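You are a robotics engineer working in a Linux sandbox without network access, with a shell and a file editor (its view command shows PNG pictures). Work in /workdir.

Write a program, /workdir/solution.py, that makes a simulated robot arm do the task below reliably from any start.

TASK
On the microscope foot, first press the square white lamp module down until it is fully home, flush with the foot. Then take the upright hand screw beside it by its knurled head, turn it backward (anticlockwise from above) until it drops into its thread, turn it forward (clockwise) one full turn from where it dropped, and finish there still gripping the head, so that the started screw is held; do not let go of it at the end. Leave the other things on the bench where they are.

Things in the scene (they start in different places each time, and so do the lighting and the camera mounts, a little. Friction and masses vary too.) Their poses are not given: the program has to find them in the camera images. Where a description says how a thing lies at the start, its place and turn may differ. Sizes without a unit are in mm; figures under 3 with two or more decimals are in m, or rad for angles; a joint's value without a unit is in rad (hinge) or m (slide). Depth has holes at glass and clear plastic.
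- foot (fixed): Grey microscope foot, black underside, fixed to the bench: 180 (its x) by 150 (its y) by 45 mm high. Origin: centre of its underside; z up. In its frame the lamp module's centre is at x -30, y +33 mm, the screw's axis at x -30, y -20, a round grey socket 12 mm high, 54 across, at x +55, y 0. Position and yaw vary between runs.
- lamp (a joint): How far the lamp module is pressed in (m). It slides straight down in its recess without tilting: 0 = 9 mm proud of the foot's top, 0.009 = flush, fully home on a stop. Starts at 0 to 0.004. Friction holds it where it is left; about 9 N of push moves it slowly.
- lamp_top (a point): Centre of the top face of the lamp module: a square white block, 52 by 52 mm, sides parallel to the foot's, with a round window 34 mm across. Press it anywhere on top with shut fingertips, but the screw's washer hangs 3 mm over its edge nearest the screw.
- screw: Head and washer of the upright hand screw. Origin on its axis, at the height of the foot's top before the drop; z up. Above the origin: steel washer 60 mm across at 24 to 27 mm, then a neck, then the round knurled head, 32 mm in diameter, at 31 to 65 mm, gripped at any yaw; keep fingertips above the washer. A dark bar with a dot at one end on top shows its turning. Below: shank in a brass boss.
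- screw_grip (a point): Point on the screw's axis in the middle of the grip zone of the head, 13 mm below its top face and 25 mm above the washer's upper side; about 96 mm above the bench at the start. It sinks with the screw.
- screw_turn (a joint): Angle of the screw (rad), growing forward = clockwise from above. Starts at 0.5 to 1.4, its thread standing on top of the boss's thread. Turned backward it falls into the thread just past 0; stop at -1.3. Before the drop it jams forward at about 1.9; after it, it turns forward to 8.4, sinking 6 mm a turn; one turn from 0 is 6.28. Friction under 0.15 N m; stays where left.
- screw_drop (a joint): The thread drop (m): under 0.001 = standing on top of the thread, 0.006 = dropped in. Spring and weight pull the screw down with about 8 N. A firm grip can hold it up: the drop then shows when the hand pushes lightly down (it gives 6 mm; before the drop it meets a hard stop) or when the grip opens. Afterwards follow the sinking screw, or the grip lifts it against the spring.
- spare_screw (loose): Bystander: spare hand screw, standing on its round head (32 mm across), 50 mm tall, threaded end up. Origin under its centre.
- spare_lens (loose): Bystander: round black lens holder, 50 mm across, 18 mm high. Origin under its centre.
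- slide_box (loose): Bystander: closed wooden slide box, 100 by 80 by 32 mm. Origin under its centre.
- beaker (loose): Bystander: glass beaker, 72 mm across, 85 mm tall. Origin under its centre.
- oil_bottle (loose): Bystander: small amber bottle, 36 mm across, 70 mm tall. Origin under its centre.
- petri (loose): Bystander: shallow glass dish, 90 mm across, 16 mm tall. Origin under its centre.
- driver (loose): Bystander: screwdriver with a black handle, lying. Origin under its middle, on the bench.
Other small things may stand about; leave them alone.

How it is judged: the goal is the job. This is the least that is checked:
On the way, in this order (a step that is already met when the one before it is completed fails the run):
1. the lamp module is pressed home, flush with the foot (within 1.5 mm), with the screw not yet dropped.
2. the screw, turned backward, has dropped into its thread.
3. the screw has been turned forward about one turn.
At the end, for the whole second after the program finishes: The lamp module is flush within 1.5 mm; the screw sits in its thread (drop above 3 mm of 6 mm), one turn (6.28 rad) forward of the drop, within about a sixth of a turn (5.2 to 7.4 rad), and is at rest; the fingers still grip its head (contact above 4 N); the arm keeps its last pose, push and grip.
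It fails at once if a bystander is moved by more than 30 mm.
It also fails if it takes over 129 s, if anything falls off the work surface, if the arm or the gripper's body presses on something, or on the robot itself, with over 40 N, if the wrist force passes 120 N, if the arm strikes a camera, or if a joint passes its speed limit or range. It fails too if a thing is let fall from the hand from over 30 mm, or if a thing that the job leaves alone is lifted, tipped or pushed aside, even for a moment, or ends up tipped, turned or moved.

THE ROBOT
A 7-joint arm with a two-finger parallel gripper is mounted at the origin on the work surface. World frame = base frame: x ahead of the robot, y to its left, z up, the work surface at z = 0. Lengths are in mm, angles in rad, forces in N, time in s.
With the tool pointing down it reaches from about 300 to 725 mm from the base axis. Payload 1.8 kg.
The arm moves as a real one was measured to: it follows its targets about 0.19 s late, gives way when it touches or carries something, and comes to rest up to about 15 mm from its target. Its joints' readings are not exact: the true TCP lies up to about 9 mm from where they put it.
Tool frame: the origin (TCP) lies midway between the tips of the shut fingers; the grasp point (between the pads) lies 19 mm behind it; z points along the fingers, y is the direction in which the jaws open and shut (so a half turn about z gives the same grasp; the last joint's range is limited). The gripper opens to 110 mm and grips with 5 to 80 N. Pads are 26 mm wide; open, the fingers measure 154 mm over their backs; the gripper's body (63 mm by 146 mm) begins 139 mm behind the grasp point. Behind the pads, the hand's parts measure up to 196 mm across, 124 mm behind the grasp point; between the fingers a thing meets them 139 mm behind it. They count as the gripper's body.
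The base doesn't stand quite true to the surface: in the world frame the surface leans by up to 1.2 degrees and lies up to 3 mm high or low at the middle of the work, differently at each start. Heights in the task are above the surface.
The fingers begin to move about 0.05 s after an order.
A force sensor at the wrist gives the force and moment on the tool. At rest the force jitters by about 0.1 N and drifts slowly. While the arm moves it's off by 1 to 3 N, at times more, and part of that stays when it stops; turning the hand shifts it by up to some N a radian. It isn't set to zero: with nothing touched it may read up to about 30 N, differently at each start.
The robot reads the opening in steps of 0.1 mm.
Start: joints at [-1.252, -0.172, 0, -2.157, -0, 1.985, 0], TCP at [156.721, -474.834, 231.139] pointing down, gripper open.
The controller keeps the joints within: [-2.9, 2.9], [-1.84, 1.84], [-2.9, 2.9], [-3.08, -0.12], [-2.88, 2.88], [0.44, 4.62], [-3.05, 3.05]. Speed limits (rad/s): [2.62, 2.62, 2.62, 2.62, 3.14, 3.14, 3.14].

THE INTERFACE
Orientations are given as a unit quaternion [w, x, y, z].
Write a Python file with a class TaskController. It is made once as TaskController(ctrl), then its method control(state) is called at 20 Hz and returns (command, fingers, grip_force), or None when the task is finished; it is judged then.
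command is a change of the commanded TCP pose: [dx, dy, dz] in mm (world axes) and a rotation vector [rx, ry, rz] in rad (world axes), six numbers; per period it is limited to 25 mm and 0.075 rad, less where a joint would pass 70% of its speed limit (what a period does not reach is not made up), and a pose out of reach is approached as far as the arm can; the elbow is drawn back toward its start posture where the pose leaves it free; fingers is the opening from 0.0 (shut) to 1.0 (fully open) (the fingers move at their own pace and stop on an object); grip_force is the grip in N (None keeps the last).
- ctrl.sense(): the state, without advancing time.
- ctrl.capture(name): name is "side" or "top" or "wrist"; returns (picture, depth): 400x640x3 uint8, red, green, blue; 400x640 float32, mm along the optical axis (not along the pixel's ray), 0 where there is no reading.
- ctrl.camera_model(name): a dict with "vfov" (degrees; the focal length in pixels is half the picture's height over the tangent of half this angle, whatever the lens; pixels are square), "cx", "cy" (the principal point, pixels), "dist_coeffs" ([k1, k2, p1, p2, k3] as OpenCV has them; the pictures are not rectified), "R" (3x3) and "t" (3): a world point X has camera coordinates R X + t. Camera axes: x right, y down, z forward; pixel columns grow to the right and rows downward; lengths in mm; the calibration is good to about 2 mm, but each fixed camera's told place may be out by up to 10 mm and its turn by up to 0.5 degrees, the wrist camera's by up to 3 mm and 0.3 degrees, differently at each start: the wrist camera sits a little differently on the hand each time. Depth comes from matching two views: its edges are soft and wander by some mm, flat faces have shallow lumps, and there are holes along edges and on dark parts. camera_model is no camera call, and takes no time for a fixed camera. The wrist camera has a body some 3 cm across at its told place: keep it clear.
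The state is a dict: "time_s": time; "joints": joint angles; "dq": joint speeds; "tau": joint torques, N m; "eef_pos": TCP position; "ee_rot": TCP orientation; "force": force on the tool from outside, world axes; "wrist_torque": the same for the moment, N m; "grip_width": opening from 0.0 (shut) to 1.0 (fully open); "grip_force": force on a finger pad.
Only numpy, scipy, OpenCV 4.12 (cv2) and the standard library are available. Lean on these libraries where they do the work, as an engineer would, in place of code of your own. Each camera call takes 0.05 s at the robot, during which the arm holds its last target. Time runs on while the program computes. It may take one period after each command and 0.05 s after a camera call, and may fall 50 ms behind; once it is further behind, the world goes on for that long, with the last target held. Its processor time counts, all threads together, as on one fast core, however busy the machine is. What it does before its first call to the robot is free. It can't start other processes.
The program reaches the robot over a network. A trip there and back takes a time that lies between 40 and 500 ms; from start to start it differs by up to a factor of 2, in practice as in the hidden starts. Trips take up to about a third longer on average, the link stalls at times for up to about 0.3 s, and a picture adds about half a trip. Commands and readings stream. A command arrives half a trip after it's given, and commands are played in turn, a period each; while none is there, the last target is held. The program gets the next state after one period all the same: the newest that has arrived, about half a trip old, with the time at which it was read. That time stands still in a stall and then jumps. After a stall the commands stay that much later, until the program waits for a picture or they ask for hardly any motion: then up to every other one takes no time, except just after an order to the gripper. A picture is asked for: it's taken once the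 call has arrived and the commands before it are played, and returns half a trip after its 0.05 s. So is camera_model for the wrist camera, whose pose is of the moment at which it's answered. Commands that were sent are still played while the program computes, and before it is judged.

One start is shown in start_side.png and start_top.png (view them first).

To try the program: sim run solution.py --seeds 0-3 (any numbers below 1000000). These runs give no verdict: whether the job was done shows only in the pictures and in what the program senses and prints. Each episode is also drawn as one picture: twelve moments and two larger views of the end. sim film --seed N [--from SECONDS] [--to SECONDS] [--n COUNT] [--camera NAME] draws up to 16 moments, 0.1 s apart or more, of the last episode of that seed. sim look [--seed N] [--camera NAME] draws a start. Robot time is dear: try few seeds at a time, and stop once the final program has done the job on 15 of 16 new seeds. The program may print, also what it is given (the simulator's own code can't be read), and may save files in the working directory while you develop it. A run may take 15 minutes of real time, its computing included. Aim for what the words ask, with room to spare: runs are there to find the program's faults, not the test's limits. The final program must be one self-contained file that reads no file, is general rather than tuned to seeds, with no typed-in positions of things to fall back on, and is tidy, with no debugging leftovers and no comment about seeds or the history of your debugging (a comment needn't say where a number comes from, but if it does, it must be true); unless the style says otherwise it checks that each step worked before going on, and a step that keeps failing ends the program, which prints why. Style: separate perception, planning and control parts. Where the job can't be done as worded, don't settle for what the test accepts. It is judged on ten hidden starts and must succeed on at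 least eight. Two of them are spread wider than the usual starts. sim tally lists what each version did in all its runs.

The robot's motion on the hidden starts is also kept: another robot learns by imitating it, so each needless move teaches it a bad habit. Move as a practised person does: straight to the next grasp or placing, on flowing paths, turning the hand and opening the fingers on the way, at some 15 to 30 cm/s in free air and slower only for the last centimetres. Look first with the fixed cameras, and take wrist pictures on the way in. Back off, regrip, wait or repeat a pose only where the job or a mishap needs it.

```bash
cd /workdir; ls -la; sim --help; nproc; python3 -V
```

View /workdir/start_side.png

View /workdir/start_top.png

```text
total 692
drwxr-xr-x  3 agent agent   4096 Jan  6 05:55 .
drwxr-xr-x 23 root  root    4096 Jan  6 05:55 ..
drwxr-xr-x  2 agent agent   4096 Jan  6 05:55 pics
-rw-r--r--  1 agent agent 350088 Jan  1  1970 start_side.png
-rw-r--r--  1 agent agent 343135 Jan  1  1970 start_top.png
usage: sim [-h] {run,look,film,tally} ...

positional arguments:
  {run,look,film,tally}

options:
  -h, --help            show this help message and exit
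4
Python 3.13.15
```

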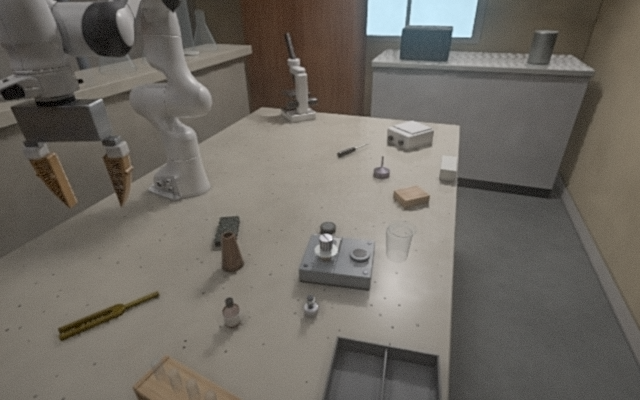

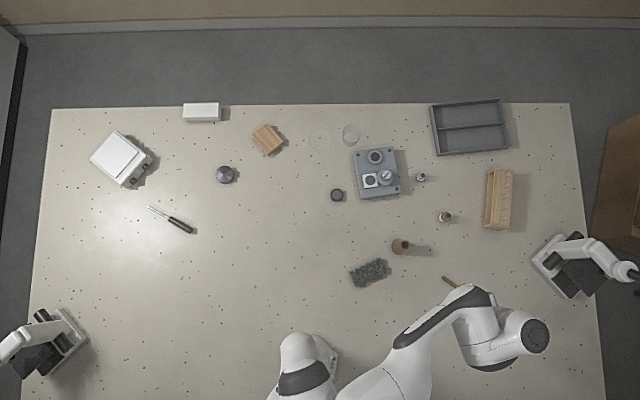

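```bash
cd /workdir; for c in run look film tally; do sim $c --help; done; ls pics; python3 -c "import matplotlib; print(matplotlib.__version__)"; python3 -c "import scipy,cv2,numpy;print(scipy.__version__,cv2.__version__,numpy.__version__)"
```

```text
usage: sim run [-h] [--seeds SEEDS] [--film] program

positional arguments:
  program

options:
  -h, --help     show this help message and exit
  --seeds SEEDS
  --film
usage: sim look [-h] [--seed SEED] [--camera CAMERA]

options:
  -h, --help       show this help message and exit
  --seed SEED
  --camera CAMERA
usage: sim film [-h] [--seed SEED] [--from START] [--to STOP] [--n N]
                [--camera CAMERA]

options:
  -h, --help       show this help message and exit
  --seed SEED
  --from START
  --to STOP
  --n N
  --camera CAMERA
usage: sim tally [-h] [program]

positional arguments:
  program

options:
  -h, --help  show this help message and exit
1.16.1 4.12.0 2.3.5
Traceback (most recent call last):
  File "<string>", line 1, in <module>
    import matplotlib; print(matplotlib.__version__)
    ^^^^^^^^^^^^^^^^^
ModuleNotFoundError: No module named 'matplotlib'
```

```bash
cd /workdir; mkdir -p data dev; cat > dev/cap.py <<'E'
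import numpy as np, pickle, time, os
class TaskController:
    def __init__(s, ctrl):
        s.c=ctrl
    def control(s, st):
        d={'st':st}
        for n in ['top','side','wrist']:
            m=s.c.camera_model(n); im,dp=s.c.capture(n)
            d[n]=(im,dp,m)
            print(n, s.c.sense()['time_s'])
        k=len(os.listdir('/workdir/data'))
        pickle.dump(d,open('/workdir/data/start%02d.pkl'%k,'wb'))
        if k==0:
            print(st)
            for n in ['top','side','wrist']: print(d[n][2])
        return None
E
time sim run dev/cap.py --seeds 0-7; ls data pics
```

```text
seed 0: ran (3.84 s)
  peaks (forces smoothed over 0.04 s; joint_speed as a share of its limit): {'wrist_N': 0.07, 'joint_speed': 0.0}
  printed:
    top 0.4917
    side 1.1917
    wrist 2.3333
seed 1: ran (3.28 s)
  peaks (forces smoothed over 0.04 s; joint_speed as a share of its limit): {'wrist_N': 0.06, 'joint_speed': 0.0}
  printed:
    top 0.3583
    side 0.925
    wrist 1.8083
seed 2: ran (3.18 s)
  peaks (forces smoothed over 0.04 s; joint_speed as a share of its limit): {'wrist_N': 0.08, 'joint_speed': 0.0}
  printed:
    top 0.375
    side 0.8583
    wrist 1.7333
    {'time_s': 0.0, 'joints': array([-1.25197390e+00, -1.72513403e-01,  2.45815427e-04, -2.15579059e+00,
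           -1.01472080e-05,  1.98530599e+00,  3.02318939e-06]), 'dq': array([ 1.74598907e-03,  9.58639284e-04,  1.22320852e-03, -2.71152958e-03,
            1.15186778e-03, -4.73120182e-05,  4.79039215e-05]), 'tau': array([-2.39346095e-01, -2.64158311e+01, -4.28382351e-01,  2.49608123e+01,
            7.54947289e-01,  2.60305278e+00, -2.12690094e-03]), 'eef_pos': array([ 157.02195876, -475.3404452 ,  231.99199192]), 'ee_rot': array([ 6.15096866e-04,  8.10456104e-01, -5.85798492e-01,  8.07045073e-04]), 'force': array([ -0.43028094,  -4.09820009, -16.07105167]), 'wrist_torque': array([ 0.08856247, -0.24163513,  0.05806523]), 'grip_force': 0.0, 'grip_width': 0.9995294117647058}
    {'vfov': 52.728034993816884, 'cx': 317.0622481130207, 'cy': 196.35985605618876, 'dist_coeffs': array([-0.04373722,  0.        ,  0.        ,  0.        ,  0.        ]), 'R': array([[-0.07916855, -0.99678176, -0.01258855],
           [-0.97191465,  0.07998863, -0.2213227 ],
           [ 0.22161737, -0.0052868 , -0.97511937]]), 't': array([  22.74986758,  594.53839042, 1411.08457875])}
    {'vfov': 58.21305892229344, 'cx': 329.23268487227546, 'cy': 191.50346436403248, 'dist_coeffs': array([0.01939231, 0.        , 0.        , 0.        , 0.        ]), 'R': array([[ 0.95968318,  0.28019502,  0.02233725],
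           [ 0.16396322, -0.49348924, -0.85415715],
           [-0.22830738,  0.82338273, -0.519535  ]]), 't': array([-565.83888367,  -43.91439348, 1337.13159856])}
    {'vfov': 50.31948916749225, 'cx': 316.21005615703956, 'cy': 200.41988268552993, 'dist_coeffs': array([0.02857565, 0.        , 0.        , 0.        , 0.        ]), 'R': array([[-9.49214599e-01, -3.14628581e-01, -7.07751171e-04],
           [-3.08688510e-01,  9.30853992e-01,  1.95505114e-01],
           [-6.08526836e-02,  1.85794783e-01, -9.80702427e-01]]), 't': array([  4.3810888 , 464.56911713, 554.89886313])}
seed 3: ran (4.13 s)
  peaks (forces smoothed over 0.04 s; joint_speed as a share of its limit): {'wrist_N': 0.08, 'joint_speed': 0.0}
  printed:
    top 0.5333
    side 1.4
    wrist 2.5917
seed 4: ran (3.51 s)
  peaks (forces smoothed over 0.04 s; joint_speed as a share of its limit): {'wrist_N': 0.05, 'joint_speed': 0.0}
  printed:
    top 0.4667
    side 1.0583
    wrist 2.0333
seed 5: ran (3.72 s)
  peaks (forces smoothed over 0.04 s; joint_speed as a share of its limit): {'wrist_N': 0.06, 'joint_speed': 0.0}
  printed:
    top 0.525
    side 1.2
    wrist 2.2083
seed 6: ran (4.25 s)
  peaks (forces smoothed over 0.04 s; joint_speed as a share of its limit): {'wrist_N': 0.11, 'joint_speed': 0.0}
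  printed:
    top 0.525
    side 1.3833
    wrist 2.6917
seed 7: ran (4.68 s)
  peaks (forces smoothed over 0.04 s; joint_speed as a share of its limit): {'wrist_N': 0.06, 'joint_speed': 0.0}
  printed:
    top 0.675
    side 1.6417
    wrist 3.125
8 run
data:
start00.pkl
start01.pkl
start02.pkl
start03.pkl
start04.pkl
start05.pkl
start06.pkl
start07.pkl

pics:

real	0m39.832s
user	0m0.063s
sys	0m0.031s
```

```bash
cd /workdir; cat > dev/v.py <<'E'
import pickle,numpy as np,cv2,glob
np.set_printoptions(precision=3,suppress=True)
from scipy.spatial.transform import Rotation as Ro
T=[];S=[];W=[]
for f in sorted(glob.glob('data/start*.pkl')):
    d=pickle.load(open(f,'rb'))
    T.append(d['top'][0]);S.append(d['side'][0]);W.append(d['wrist'][0])
    st=d['st'];Rt=Ro.from_quat(st['ee_rot'],scalar_first=True).as_matrix()
    m=d['wrist'][2];C=-m['R'].T@m['t']
    print(f,Rt.T@(C-st['eef_pos']),(Rt.T@m['R'].T).ravel(),m['vfov'])
    for n in ['top','side']:
        m=d[n][2];print('   ',n,-m['R'].T@m['t'],m['vfov'])
def grid(L,c): return np.vstack([np.hstack(L[i:i+c]) for i in range(0,len(L),c)])[:,:,::-1]
cv2.imwrite('pics/T.png',grid(T,2));cv2.imwrite('pics/S.png',grid(S,2));cv2.imwrite('pics/W.png',grid(W[:4],2))
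E
python3 dev/v.py
```

View /workdir/pics/T.png

View /workdir/pics/S.png

View /workdir/pics/W.png

```text
data/start00.pkl [  63.93    -4.62  -221.247] [ 0.001 -0.98  -0.197  1.     0.001 -0.001  0.001 -0.197  0.98 ] 50.31948916749225
    top [ 266.921  -17.42  1507.847] 52.728034993816884
    side [ 855.503 -964.097  669.816] 58.21305892229344
data/start01.pkl [  63.937   -4.637 -221.25 ] [ 0.001 -0.98  -0.197  1.     0.001 -0.001  0.001 -0.197  0.98 ] 50.31948916749225
    top [ 282.178   -9.881 1504.553] 52.728034993816884
    side [ 871.399 -960.391  656.145] 58.21305892229344
data/start02.pkl [  63.94    -4.636 -221.24 ] [ 0.001 -0.98  -0.197  1.     0.001 -0.001  0.001 -0.197  0.98 ] 50.31948916749225
    top [ 280.26   -40.134 1484.335] 52.728034993816884
    side [ 861.037 -982.178  637.015] 58.21305892229344
data/start03.pkl [  63.935   -4.636 -221.244] [ 0.001 -0.98  -0.197  1.     0.001 -0.001  0.001 -0.197  0.98 ] 50.31948916749225
    top [ 254.908  -21.702 1501.027] 52.728034993816884
    side [ 827.447 -951.056  645.15 ] 58.21305892229344
data/start04.pkl [  63.935   -4.633 -221.241] [ 0.001 -0.98  -0.197  1.     0.001 -0.001  0.001 -0.197  0.98 ] 50.31948916749225
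    top [ 276.851  -19.903 1507.886] 52.728034993816884
    side [ 883.908 -987.243  677.545] 58.21305892229344
data/start05.pkl [  63.94    -4.628 -221.254] [ 0.001 -0.98  -0.197  1.     0.001 -0.001  0.001 -0.197  0.98 ] 50.31948916749225
    top [ 269.873  -26.594 1489.387] 52.728034993816884
    side [ 841.566 -976.138  650.345] 58.21305892229344
data/start06.pkl [  63.937   -4.645 -221.238] [ 0.001 -0.98  -0.198  1.     0.001 -0.001  0.001 -0.198  0.98 ] 50.31948916749225
    top [ 316.08   -31.202 1501.579] 52.728034993816884
    side [ 868.734 -973.004  656.541] 58.21305892229344
data/start07.pkl [  63.943   -4.645 -221.261] [ 0.001 -0.98  -0.197  1.     0.001 -0.001  0.001 -0.197  0.98 ] 50.31948916749225
    top [ 239.183  -47.164 1482.69 ] 52.728034993816884
    side [ 835.195 -987.816  656.216] 58.21305892229344
```

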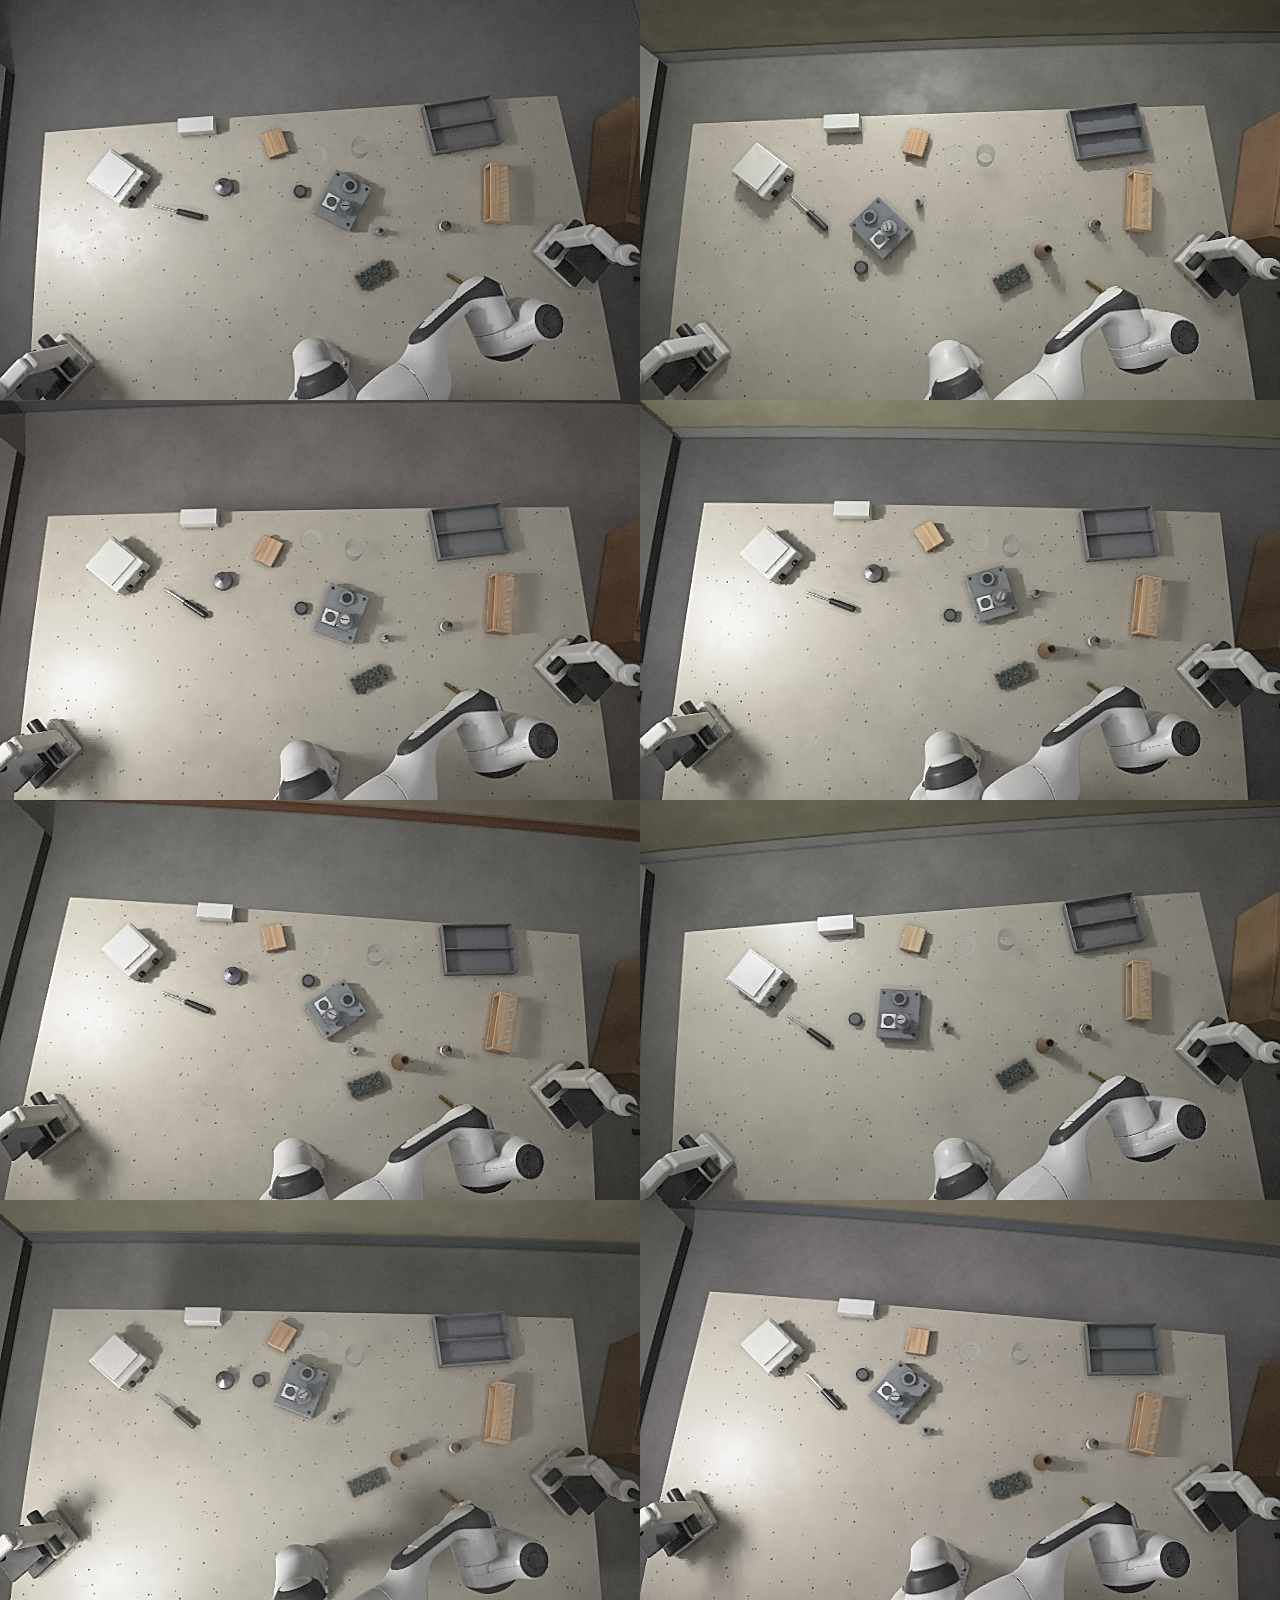

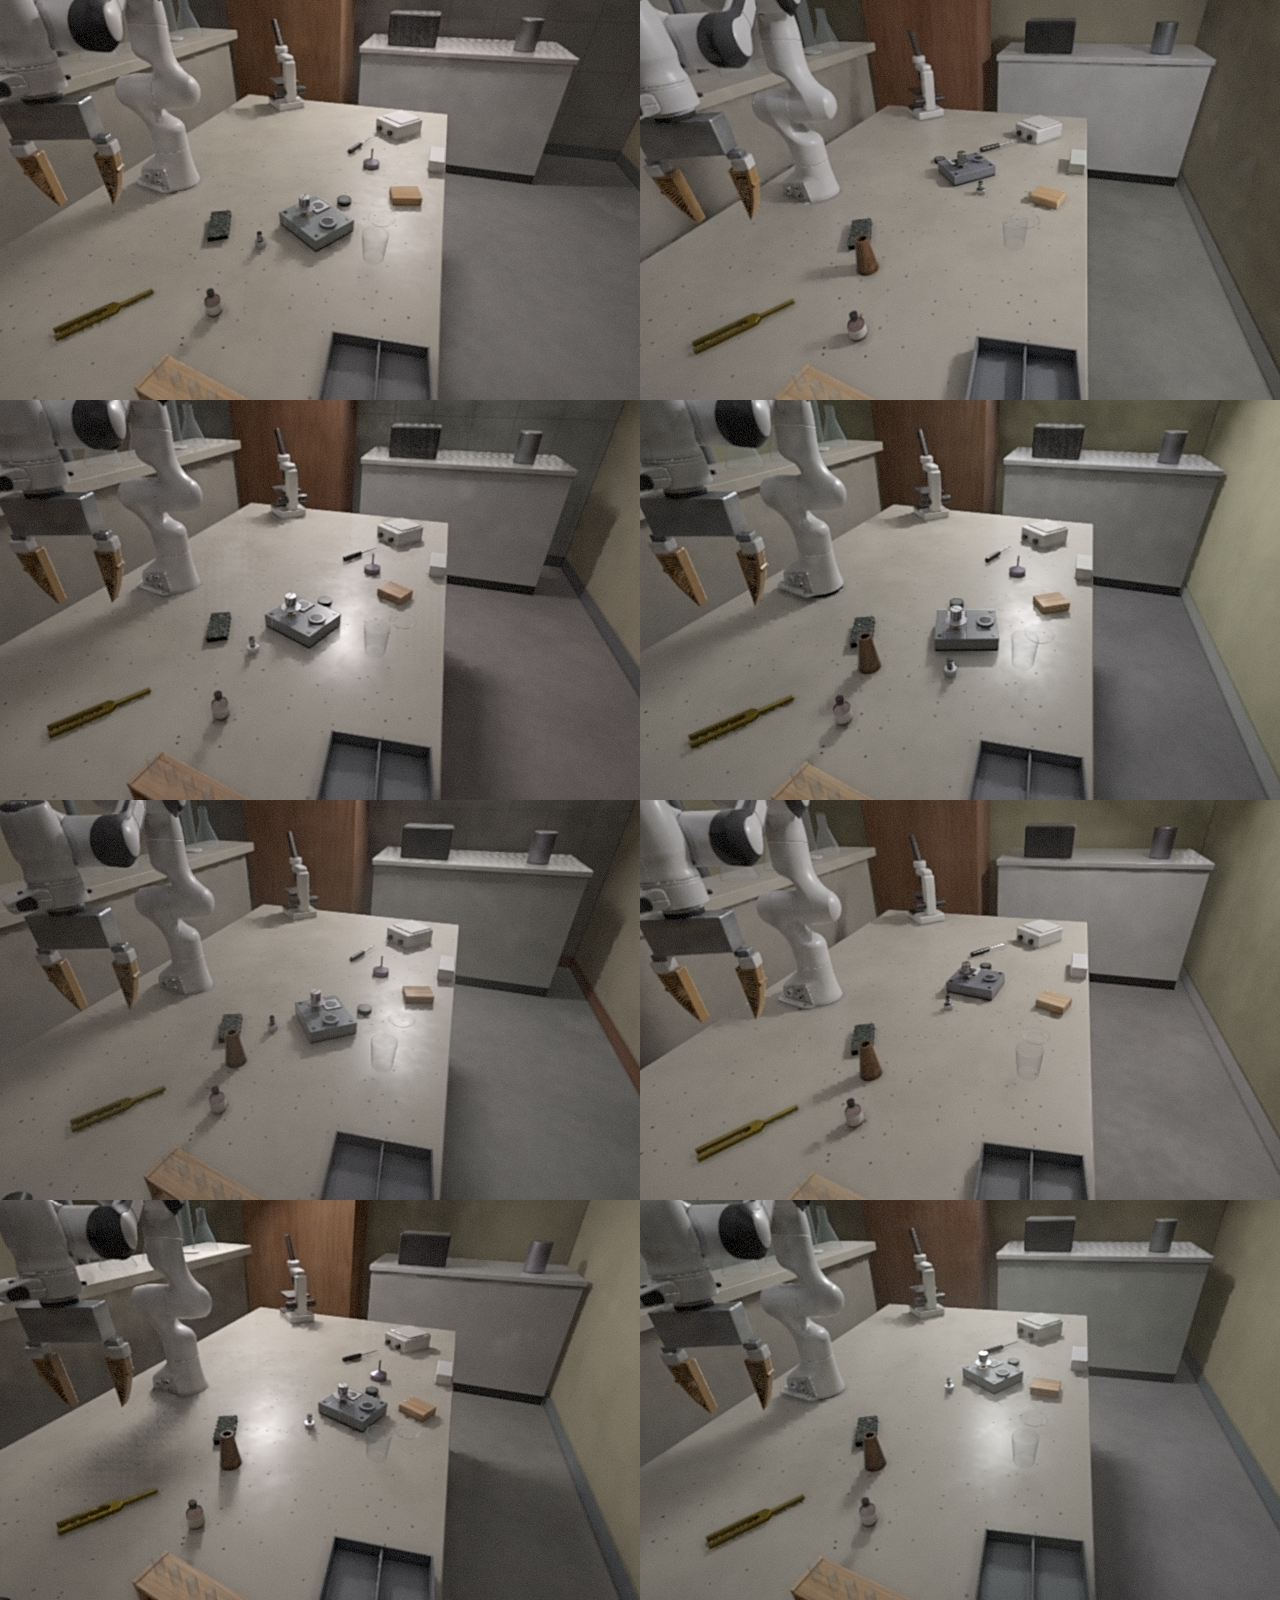

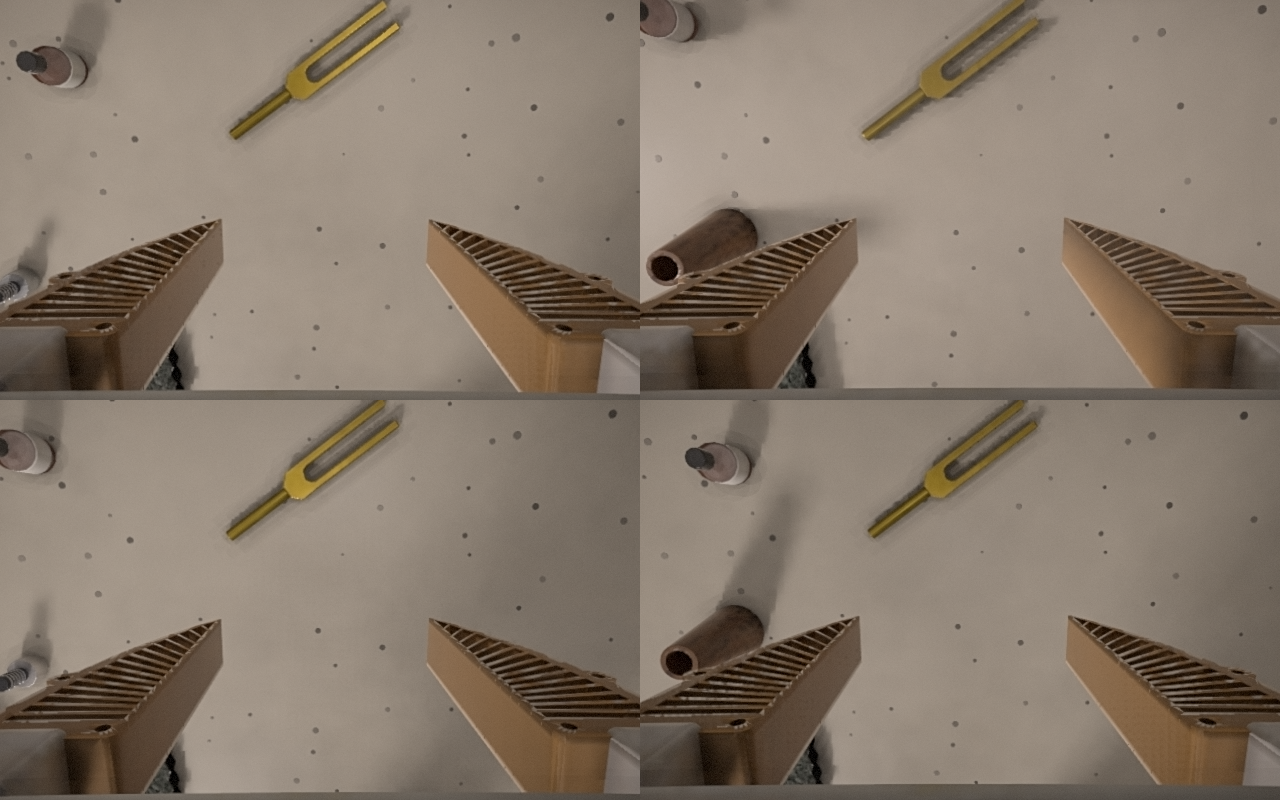

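```bash
cd /workdir; cat > dev/util.py <<'E'
import pickle,numpy as np,cv2,glob
np.set_printoptions(precision=3,suppress=True,linewidth=200)
from scipy.spatial.transform import Rotation as Ro
def grid(L,c):
    L=list(L)
    while len(L)%c: L.append(np.zeros_like(L[0]))
    return np.vstack([np.hstack(L[i:i+c]) for i in range(0,len(L),c)])
def K(m):
    f=200/np.tan(np.radians(m['vfov'])/2); return np.array([[f,0,m['cx']],[0,f,m['cy']],[0,0,1]])
def cloud(dp,m):
    u,v=np.meshgrid(np.arange(640.),np.arange(400.))
    n=cv2.undistortPoints(np.stack([u,v],-1).reshape(-1,1,2),K(m),m['dist_coeffs']).reshape(400,640,2)
    P=np.dstack([n*dp[...,None],dp]); return (P-m['t'])@m['R']
def cm(z,lo,hi,valid):
    c=cv2.applyColorMap(np.clip((z-lo)/(hi-lo)*255,0,255).astype(np.uint8),cv2.COLORMAP_TURBO);c[~valid]=0;return c
E
cat > dev/v.py <<'E'
from util import *
L=[]
for f in sorted(glob.glob('data/start*.pkl'))[:3]:
    d=pickle.load(open(f,'rb'))
    im,dp,m=d['top'];P=cloud(dp,m)
    r=lambda a:cv2.resize(a[80:300,180:480],None,fx=2.5,fy=2.5,interpolation=cv2.INTER_NEAREST)
    L+=[r(im[:,:,::-1]),r(cm(P[...,2],-30,130,dp>0))]
cv2.imwrite('pics/a.png',grid(L,2))
E
python3 dev/v.py
```

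View /workdir/pics/a.png

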